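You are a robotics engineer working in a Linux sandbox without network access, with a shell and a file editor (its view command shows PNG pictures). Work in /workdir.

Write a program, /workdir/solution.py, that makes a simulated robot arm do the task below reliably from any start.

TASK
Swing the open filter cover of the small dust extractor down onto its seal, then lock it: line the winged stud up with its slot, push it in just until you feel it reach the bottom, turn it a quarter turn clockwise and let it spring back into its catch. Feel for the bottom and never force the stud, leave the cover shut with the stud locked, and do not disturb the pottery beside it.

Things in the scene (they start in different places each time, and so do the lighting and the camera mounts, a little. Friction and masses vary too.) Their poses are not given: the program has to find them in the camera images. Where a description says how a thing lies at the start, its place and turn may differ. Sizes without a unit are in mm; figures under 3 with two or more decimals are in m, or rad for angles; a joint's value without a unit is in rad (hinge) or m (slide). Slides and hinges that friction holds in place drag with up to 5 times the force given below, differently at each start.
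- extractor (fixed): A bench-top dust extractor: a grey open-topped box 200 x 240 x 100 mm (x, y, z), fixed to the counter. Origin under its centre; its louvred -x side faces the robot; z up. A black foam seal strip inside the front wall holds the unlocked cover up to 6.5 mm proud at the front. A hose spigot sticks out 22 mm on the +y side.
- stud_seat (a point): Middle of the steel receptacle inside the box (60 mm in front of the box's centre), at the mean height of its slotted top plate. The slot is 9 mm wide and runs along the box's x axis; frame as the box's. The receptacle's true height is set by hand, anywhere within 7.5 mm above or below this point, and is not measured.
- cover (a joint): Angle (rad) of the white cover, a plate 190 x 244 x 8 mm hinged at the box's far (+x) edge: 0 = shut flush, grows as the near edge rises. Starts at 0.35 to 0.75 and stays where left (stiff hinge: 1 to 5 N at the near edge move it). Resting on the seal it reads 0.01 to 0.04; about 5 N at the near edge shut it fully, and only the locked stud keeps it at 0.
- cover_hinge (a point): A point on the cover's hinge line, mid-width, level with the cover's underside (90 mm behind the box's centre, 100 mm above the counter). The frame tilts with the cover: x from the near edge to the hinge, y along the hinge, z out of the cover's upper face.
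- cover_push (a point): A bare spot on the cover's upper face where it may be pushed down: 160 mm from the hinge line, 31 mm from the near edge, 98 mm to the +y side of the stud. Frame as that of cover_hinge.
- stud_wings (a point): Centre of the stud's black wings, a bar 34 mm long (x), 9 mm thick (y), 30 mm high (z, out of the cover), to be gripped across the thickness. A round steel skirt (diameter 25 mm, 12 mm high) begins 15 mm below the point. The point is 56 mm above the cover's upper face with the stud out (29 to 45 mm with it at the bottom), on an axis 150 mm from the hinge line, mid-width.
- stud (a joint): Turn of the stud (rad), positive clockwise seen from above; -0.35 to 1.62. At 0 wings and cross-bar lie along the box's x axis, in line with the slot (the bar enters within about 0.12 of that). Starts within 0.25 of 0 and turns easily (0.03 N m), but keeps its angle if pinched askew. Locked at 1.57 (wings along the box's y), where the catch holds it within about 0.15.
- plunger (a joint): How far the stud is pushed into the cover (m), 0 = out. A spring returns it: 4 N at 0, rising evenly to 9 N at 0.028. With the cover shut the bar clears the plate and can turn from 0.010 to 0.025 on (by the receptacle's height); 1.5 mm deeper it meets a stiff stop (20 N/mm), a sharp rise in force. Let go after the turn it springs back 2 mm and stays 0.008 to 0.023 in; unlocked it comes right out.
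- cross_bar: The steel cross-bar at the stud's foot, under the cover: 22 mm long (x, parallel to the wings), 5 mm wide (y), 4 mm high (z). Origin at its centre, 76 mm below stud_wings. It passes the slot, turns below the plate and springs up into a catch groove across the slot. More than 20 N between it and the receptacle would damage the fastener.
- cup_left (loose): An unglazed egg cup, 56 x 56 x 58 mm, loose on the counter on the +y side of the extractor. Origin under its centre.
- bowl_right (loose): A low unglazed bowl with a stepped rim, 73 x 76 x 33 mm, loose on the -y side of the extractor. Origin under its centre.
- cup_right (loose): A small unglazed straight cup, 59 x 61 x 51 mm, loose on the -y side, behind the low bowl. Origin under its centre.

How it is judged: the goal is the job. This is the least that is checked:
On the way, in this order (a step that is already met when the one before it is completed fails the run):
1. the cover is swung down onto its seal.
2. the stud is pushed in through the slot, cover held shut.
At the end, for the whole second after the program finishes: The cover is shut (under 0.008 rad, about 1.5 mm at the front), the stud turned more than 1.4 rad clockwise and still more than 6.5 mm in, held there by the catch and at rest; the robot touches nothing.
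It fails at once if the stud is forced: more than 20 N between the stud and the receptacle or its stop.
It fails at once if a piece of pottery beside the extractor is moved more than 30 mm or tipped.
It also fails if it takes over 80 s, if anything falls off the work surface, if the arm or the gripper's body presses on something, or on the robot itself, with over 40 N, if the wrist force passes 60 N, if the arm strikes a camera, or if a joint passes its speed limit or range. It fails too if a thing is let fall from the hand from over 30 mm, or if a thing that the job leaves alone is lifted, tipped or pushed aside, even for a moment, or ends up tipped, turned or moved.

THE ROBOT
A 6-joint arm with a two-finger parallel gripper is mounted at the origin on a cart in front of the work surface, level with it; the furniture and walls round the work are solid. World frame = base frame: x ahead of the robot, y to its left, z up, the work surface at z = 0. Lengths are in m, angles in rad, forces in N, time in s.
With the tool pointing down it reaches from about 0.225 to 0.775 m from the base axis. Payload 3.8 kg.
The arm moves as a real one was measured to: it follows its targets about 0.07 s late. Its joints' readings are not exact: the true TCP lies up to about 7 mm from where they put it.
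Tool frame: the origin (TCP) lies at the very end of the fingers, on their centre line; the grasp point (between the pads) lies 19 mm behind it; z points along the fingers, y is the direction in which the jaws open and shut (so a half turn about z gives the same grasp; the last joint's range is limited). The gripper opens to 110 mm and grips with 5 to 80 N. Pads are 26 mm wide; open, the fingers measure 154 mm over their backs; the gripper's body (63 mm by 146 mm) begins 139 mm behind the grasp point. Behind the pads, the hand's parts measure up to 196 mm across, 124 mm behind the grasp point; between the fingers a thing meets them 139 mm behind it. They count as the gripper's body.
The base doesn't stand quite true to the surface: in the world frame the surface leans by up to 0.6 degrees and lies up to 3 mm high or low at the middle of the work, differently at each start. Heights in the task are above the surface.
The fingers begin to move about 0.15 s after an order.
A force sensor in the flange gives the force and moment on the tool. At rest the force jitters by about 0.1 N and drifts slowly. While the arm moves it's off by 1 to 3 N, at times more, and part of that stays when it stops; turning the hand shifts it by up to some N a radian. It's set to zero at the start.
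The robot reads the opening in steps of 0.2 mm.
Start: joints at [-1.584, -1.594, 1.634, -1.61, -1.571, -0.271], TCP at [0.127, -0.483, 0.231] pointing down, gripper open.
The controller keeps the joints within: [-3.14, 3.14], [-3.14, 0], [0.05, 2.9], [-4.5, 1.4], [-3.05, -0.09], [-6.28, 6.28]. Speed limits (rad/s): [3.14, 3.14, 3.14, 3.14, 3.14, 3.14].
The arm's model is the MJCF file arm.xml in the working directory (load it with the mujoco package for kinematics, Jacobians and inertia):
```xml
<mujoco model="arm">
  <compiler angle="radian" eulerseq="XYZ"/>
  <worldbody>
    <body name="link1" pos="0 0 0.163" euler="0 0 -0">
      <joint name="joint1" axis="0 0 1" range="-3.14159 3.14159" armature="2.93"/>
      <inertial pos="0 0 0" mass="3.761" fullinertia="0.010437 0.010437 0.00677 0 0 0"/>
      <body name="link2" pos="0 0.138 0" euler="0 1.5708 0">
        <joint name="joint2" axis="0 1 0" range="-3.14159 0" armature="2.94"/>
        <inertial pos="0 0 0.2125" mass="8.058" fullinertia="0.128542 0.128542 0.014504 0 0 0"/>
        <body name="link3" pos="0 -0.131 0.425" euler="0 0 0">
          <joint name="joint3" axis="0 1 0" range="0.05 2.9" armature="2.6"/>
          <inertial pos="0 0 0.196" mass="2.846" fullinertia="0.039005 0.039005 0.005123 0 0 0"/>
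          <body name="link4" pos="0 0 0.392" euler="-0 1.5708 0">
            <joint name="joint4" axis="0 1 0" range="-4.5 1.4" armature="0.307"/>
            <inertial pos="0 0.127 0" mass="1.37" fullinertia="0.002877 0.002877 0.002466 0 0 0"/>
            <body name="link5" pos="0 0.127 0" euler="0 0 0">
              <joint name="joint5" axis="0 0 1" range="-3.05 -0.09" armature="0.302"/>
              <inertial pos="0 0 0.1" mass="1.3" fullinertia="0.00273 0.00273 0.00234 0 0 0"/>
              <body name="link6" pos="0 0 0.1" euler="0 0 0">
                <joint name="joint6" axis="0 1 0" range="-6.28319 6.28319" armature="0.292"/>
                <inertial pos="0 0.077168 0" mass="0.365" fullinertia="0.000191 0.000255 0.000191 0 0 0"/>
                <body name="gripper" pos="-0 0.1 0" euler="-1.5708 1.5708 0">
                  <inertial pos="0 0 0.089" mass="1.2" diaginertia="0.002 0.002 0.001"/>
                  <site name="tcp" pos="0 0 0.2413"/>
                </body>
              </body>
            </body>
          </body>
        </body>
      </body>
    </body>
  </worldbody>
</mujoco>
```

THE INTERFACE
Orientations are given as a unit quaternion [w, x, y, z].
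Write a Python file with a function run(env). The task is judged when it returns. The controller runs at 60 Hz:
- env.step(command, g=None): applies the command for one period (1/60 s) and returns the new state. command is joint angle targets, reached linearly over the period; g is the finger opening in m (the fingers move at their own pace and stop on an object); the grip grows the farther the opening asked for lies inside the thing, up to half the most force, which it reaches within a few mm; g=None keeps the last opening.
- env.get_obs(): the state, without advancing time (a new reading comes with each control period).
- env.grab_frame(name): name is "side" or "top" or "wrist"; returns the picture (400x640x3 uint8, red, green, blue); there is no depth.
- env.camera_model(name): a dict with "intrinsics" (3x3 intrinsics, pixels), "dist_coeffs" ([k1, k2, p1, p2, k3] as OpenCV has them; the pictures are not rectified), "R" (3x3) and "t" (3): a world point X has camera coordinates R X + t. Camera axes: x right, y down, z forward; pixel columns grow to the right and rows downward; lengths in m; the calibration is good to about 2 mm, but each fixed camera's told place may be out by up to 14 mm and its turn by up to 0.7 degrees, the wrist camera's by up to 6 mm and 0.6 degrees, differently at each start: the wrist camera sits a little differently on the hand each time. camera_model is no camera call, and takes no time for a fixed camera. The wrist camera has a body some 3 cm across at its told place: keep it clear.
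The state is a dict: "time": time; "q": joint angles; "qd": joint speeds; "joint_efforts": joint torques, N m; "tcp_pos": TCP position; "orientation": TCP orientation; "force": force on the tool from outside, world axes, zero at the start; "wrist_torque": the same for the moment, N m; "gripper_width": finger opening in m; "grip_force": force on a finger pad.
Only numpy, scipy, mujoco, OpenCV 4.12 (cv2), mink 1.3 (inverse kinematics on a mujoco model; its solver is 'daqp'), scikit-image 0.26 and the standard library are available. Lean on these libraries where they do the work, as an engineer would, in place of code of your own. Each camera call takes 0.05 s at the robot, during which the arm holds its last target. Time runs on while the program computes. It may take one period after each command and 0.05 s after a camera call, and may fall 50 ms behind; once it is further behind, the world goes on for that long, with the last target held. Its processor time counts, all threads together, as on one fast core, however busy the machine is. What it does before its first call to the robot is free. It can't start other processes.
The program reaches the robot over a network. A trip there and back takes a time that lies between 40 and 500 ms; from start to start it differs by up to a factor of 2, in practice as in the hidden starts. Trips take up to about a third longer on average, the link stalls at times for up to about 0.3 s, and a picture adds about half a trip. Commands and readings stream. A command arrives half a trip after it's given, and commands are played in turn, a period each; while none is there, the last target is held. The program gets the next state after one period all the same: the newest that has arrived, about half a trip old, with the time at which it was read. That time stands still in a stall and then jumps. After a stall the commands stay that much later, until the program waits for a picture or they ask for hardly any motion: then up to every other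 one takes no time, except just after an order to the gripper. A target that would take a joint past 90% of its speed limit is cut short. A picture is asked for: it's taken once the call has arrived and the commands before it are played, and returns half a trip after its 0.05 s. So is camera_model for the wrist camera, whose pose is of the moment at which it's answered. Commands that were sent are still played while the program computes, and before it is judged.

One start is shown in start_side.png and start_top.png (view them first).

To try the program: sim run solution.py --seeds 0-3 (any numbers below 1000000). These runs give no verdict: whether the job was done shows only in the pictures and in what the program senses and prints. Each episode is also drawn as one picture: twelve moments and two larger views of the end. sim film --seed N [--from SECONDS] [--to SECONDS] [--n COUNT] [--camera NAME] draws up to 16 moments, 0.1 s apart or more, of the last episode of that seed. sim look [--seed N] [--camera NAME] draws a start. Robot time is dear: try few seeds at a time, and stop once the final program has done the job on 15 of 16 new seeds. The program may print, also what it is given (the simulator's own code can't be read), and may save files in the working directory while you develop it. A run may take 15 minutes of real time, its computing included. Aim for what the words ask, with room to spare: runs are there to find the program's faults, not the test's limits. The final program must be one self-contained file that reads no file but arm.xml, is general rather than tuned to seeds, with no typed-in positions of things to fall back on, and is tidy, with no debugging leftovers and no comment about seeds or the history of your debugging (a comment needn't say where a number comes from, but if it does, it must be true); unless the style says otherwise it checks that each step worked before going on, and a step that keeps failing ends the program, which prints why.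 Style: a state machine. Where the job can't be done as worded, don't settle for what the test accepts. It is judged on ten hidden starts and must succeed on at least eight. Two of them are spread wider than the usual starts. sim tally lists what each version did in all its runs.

View /workdir/start_side.png

View /workdir/start_top.png

```bash
cd /workdir; ls -la; sim --help; nproc; python -V
```

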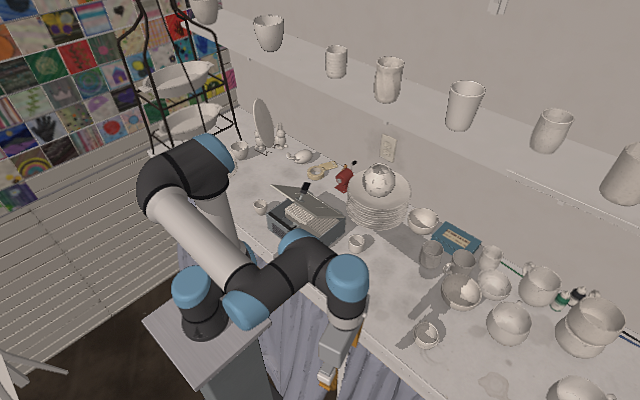

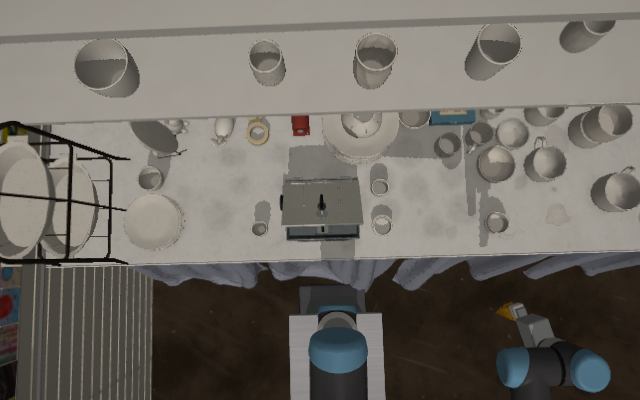

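```text
total 672
drwxr-xr-x  3 agent agent   4096 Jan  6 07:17 .
drwxr-xr-x 23 root  root    4096 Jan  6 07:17 ..
-rw-r--r--  1 agent agent   1907 Jan  1  1970 arm.xml
drwxr-xr-x  2 agent agent   4096 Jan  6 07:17 pics
-rw-r--r--  1 agent agent 365344 Jan  1  1970 start_side.png
-rw-r--r--  1 agent agent 300029 Jan  1  1970 start_top.png
usage: sim [-h] {run,look,film,tally} ...

positional arguments:
  {run,look,film,tally}

options:
  -h, --help            show this help message and exit
4
Python 3.13.15
```

```bash
cd /workdir; for c in run look film tally; do sim $c --help; done; ls pics; sim look --seed 1 --camera wrist; sim look --seed 1 --camera top; python -c "
import cv2
for n,(x,y) in dict(top=(240,140),side=(230,150)).items():
    i=cv2.imread(f'start_{n}.png'); cv2.imwrite(f'z_{n}.png',cv2.resize(i[y:y+120,x:x+170],None,fx=6,fy=6,interpolation=cv2.INTER_CUBIC))"; python -c "import matplotlib"
```

View /workdir/z_top.png

View /workdir/z_side.png

```text
usage: sim run [-h] [--seeds SEEDS] [--film] program

positional arguments:
  program

options:
  -h, --help     show this help message and exit
  --seeds SEEDS
  --film
usage: sim look [-h] [--seed SEED] [--camera CAMERA]

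options:
  -h, --help       show this help message and exit
  --seed SEED
  --camera CAMERA
usage: sim film [-h] [--seed SEED] [--from START] [--to STOP] [--n N]
                [--camera CAMERA]

options:
  -h, --help       show this help message and exit
  --seed SEED
  --from START
  --to STOP
  --n N
  --camera CAMERA
usage: sim tally [-h] [program]

positional arguments:
  program

options:
  -h, --help  show this help message and exit
picture: /workdir/pics/look_1.png
picture: /workdir/pics/look_2.png
Traceback (most recent call last):
  File "<string>", line 1, in <module>
    import matplotlib
ModuleNotFoundError: No module named 'matplotlib'
```

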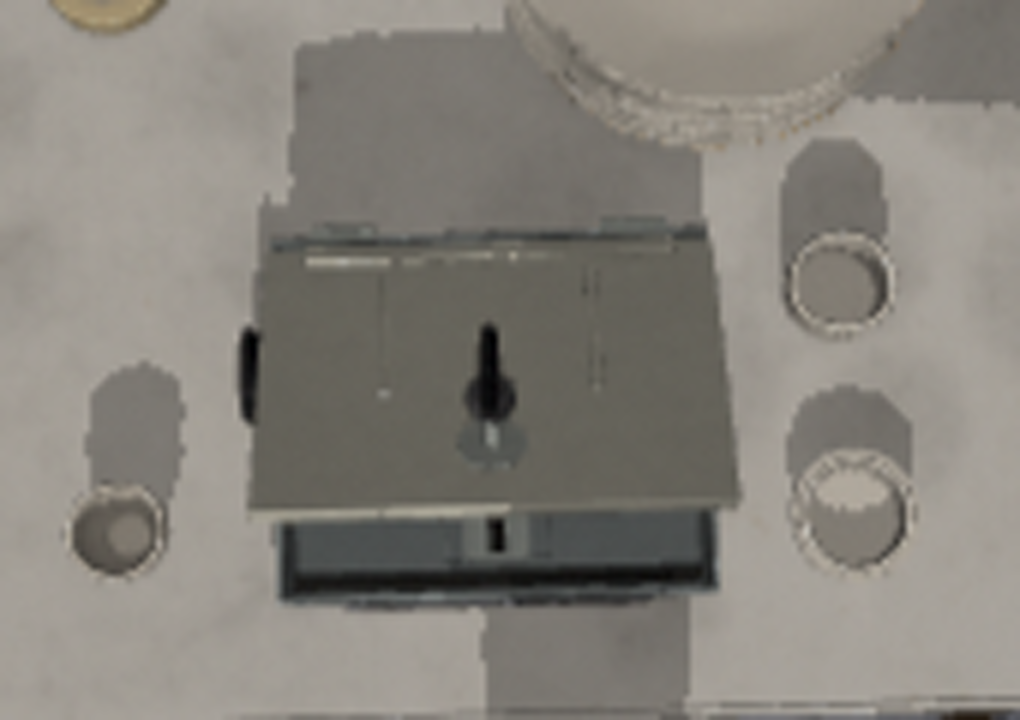

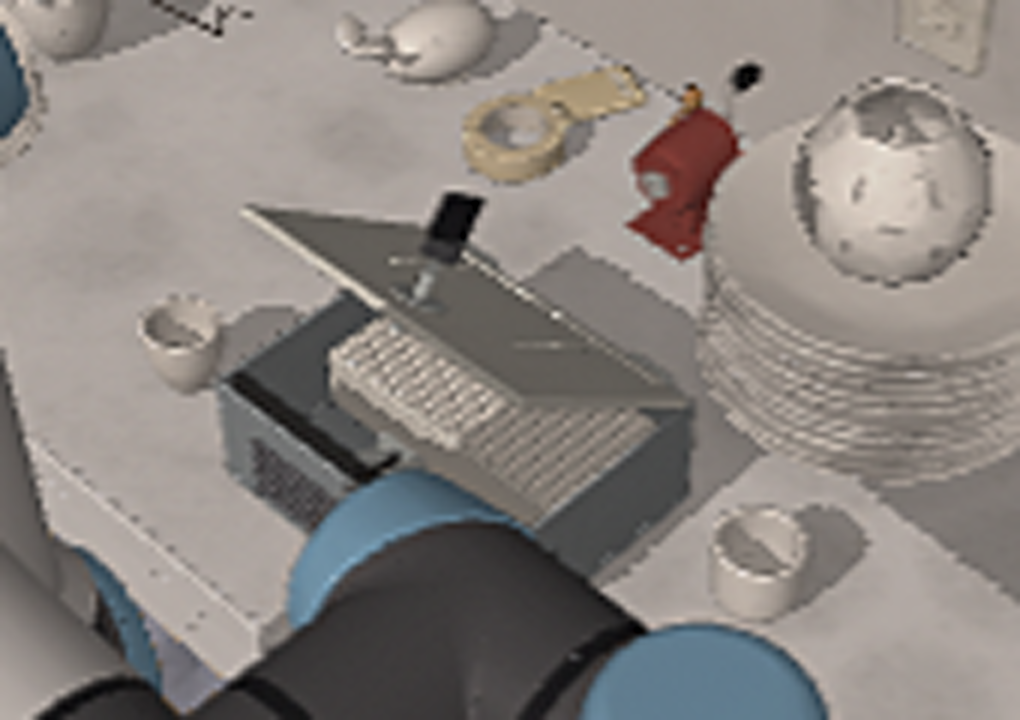

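```bash
cd /workdir; for s in 2 3 4 5 6; do sim look --seed $s --camera top; done; python -c "
import cv2,numpy as np
I=[cv2.imread(f'pics/look_{i}.png') for i in range(2,8)]
print(I[0].shape)
cv2.imwrite('z.png',np.vstack([np.hstack(I[i:i+2]) for i in (0,2,4)]))"
```

View /workdir/pics/look_1.png

View /workdir/z.png

```text
picture: /workdir/pics/look_3.png
picture: /workdir/pics/look_4.png
picture: /workdir/pics/look_5.png
picture: /workdir/pics/look_6.png
picture: /workdir/pics/look_7.png
(400, 640, 3)
```

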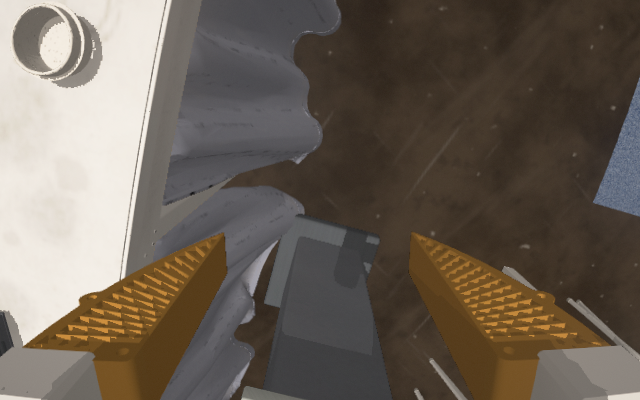

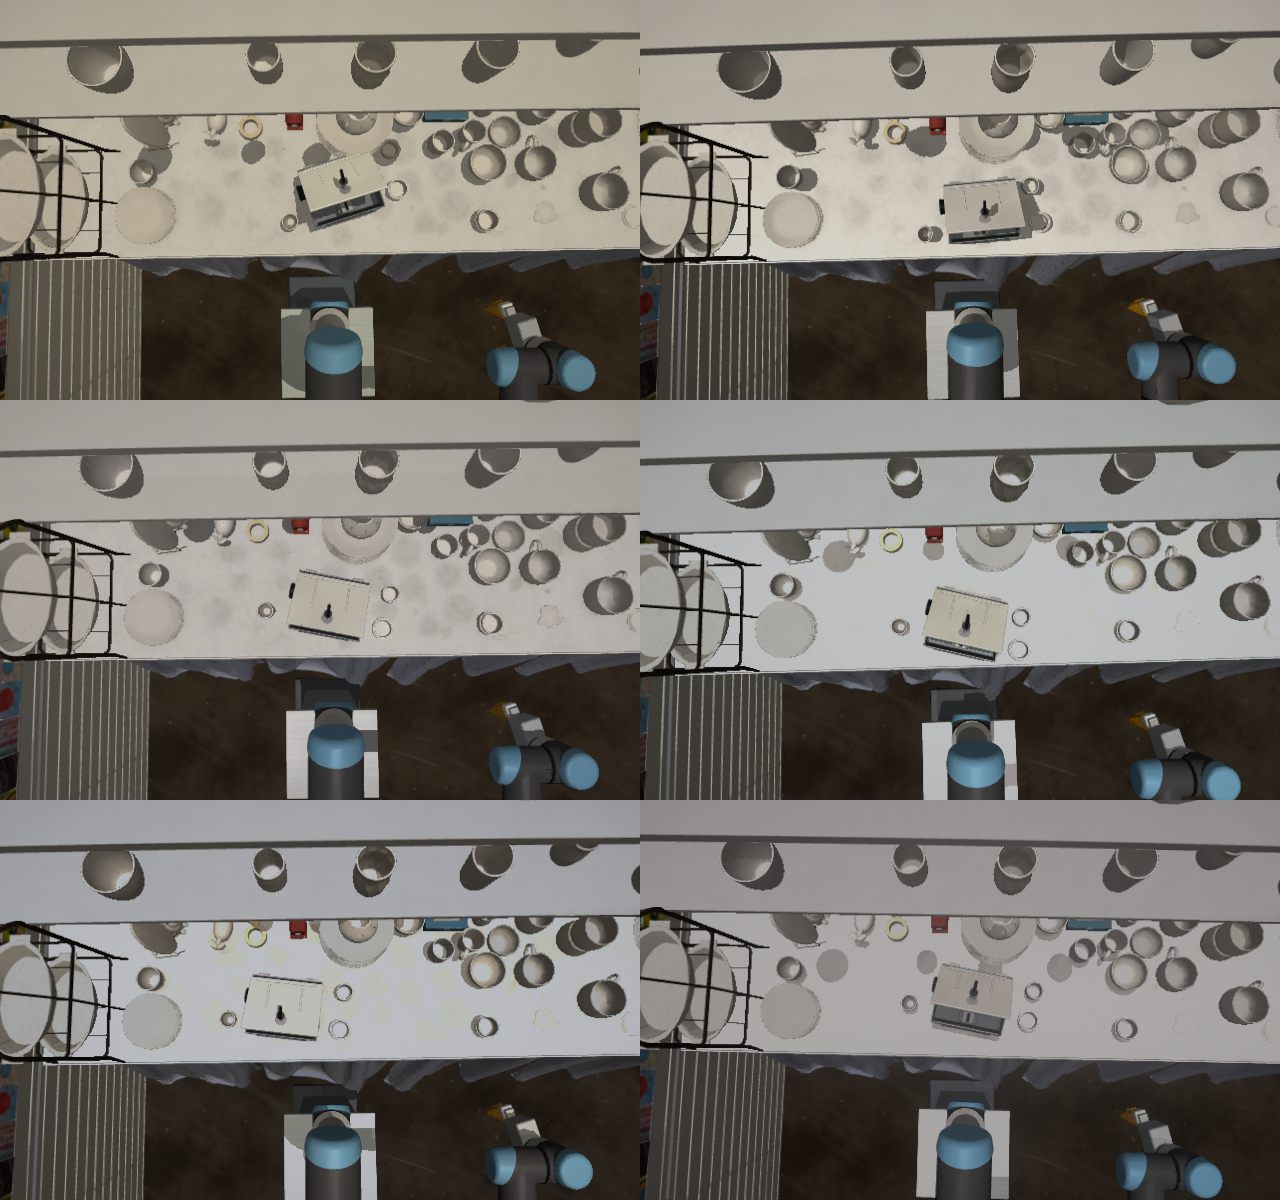

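```bash
cd /workdir; mkdir -p data; cat > probe.py <<'E'
import numpy as np, pickle, time
def run(env):
    np.set_printoptions(precision=4,suppress=True)
    o=env.get_obs(); print(o)
    D={'obs':o}
    for n in ('top','side','wrist'):
        m=env.camera_model(n); print(n,m, env.get_obs()['time']); D[n]=(m,env.grab_frame(n)); print(env.get_obs()['time'])
    q=np.array(o['q'])
    for i in range(90):
        s=env.step(q,0.0)
        if i%6==0: print(i,s['time'],s['force'],s['gripper_width'],s['grip_force'])
    D['closed']=env.grab_frame('wrist')
    pickle.dump(D,open('data/probe.pkl','wb'))
E
sim run probe.py --seeds 1; python -c "
import pickle,cv2
D=pickle.load(open('data/probe.pkl','rb'));cv2.imwrite('z.png',cv2.resize(D['closed'][...,::-1],None,fx=2,fy=2))"
```

View /workdir/z.png

```text
seed 1: ran (3.77 s)
  peaks (forces smoothed over 0.04 s; joint_speed as a share of its limit): {'wrist_N': 0.03, 'joint_speed': 0.0}
  printed:
    {'time': 0.0, 'q': array([-1.5843, -1.5943,  1.6338, -1.6103, -1.5708, -0.2713]), 'qd': array([-0.0009,  0.0003, -0.0012, -0.0004,  0.0012,  0.0012]), 'joint_efforts': array([  0.2812, -23.6126, -24.4882,  -2.8541,   0.0867,   0.062 ]), 'tcp_pos': array([ 0.1275, -0.4835,  0.2311]), 'orientation': array([0.    , 0.6104, 0.7921, 0.    ]), 'force': array([0., 0., 0.]), 'wrist_torque': array([0.0075, 0.005 , 0.0028]), 'grip_force': 0.0, 'gripper_width': 0.110446}
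    top {'intrinsics': array([[418.8343,   0.    , 316.5953],
           [  0.    , 418.8343, 199.7468],
           [  0.    ,   0.    ,   1.    ]]), 'dist_coeffs': array([-0.0136,  0.    ,  0.    ,  0.    ,  0.    ]), 'R': array([[-0.019 , -0.9998,  0.0007],
           [-0.9978,  0.0189, -0.0631],
           [ 0.0631, -0.0019, -0.998 ]]), 't': array([0.055 , 0.5124, 1.4328])} 0.0
    0.1667
    side {'intrinsics': array([[384.5023,   0.    , 314.7975],
           [  0.    , 384.5023, 202.5207],
           [  0.    ,   0.    ,   1.    ]]), 'dist_coeffs': array([0.0313, 0.    , 0.    , 0.    , 0.    ]), 'R': array([[ 0.6948, -0.7191, -0.0137],
           [-0.5191, -0.4882, -0.7016],
           [ 0.4978,  0.4946, -0.7124]]), 't': array([-0.356 ,  0.3746,  1.276 ])} 0.1667
    0.3667
    wrist {'intrinsics': array([[393.0499,   0.    , 320.2614],
           [  0.    , 393.0499, 205.1166],
           [  0.    ,   0.    ,   1.    ]]), 'dist_coeffs': array([-0.0958,  0.    ,  0.    ,  0.    ,  0.    ]), 'R': array([[-0.9668, -0.2554,  0.0001],
           [-0.2473,  0.9362,  0.2499],
           [-0.0639,  0.2416, -0.9683]]), 't': array([0.001 , 0.4513, 0.5839])} 0.4833
    0.6917
    0 0.7167 [-0.0559 -0.0286  0.1152] 0.110446 0.0
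    6 0.8167 [-0.0919  0.1535 -0.0531] 0.110446 0.0
    12 0.9167 [ 0.0355 -0.1254  0.0706] 0.110446 0.0
    18 1.0167 [0.0572 0.1361 0.1462] 0.09885400000000001 0.0
    24 1.1167 [0.0637 0.0266 0.0321] 0.061663 0.0
    30 1.2167 [-0.0629 -0.0595  0.0722] 0.020125 0.0
    36 1.3167 [-0.0437 -0.0602  0.0045] 0.002415 0.0
    42 1.4083 [-0.041   0.0832 -0.0415] 0.00048300000000000003 0.0
    48 1.5167 [-0.2288  0.1391 -0.0084] 0.00048300000000000003 0.0
    54 1.6167 [0.0525 0.192  0.2668] 0.00048300000000000003 0.0
    60 1.7167 [0.0294 0.0558 0.1402] 0.00048300000000000003 0.0
    66 1.8167 [-0.0374 -0.0528 -0.1403] 0.00048300000000000003 0.0
    72 1.9167 [-0.1904  0.076  -0.1794] 0.00048300000000000003 0.0
    78 2.0167 [0.0099 0.162  0.1854] 0.00048300000000000003 0.0
    84 2.1083 [-0.0804  0.3058 -0.1256] 0.00048300000000000003 0.0
seed 1 drawn, picture: /workdir/pics/film_1_1.png
1 run
```

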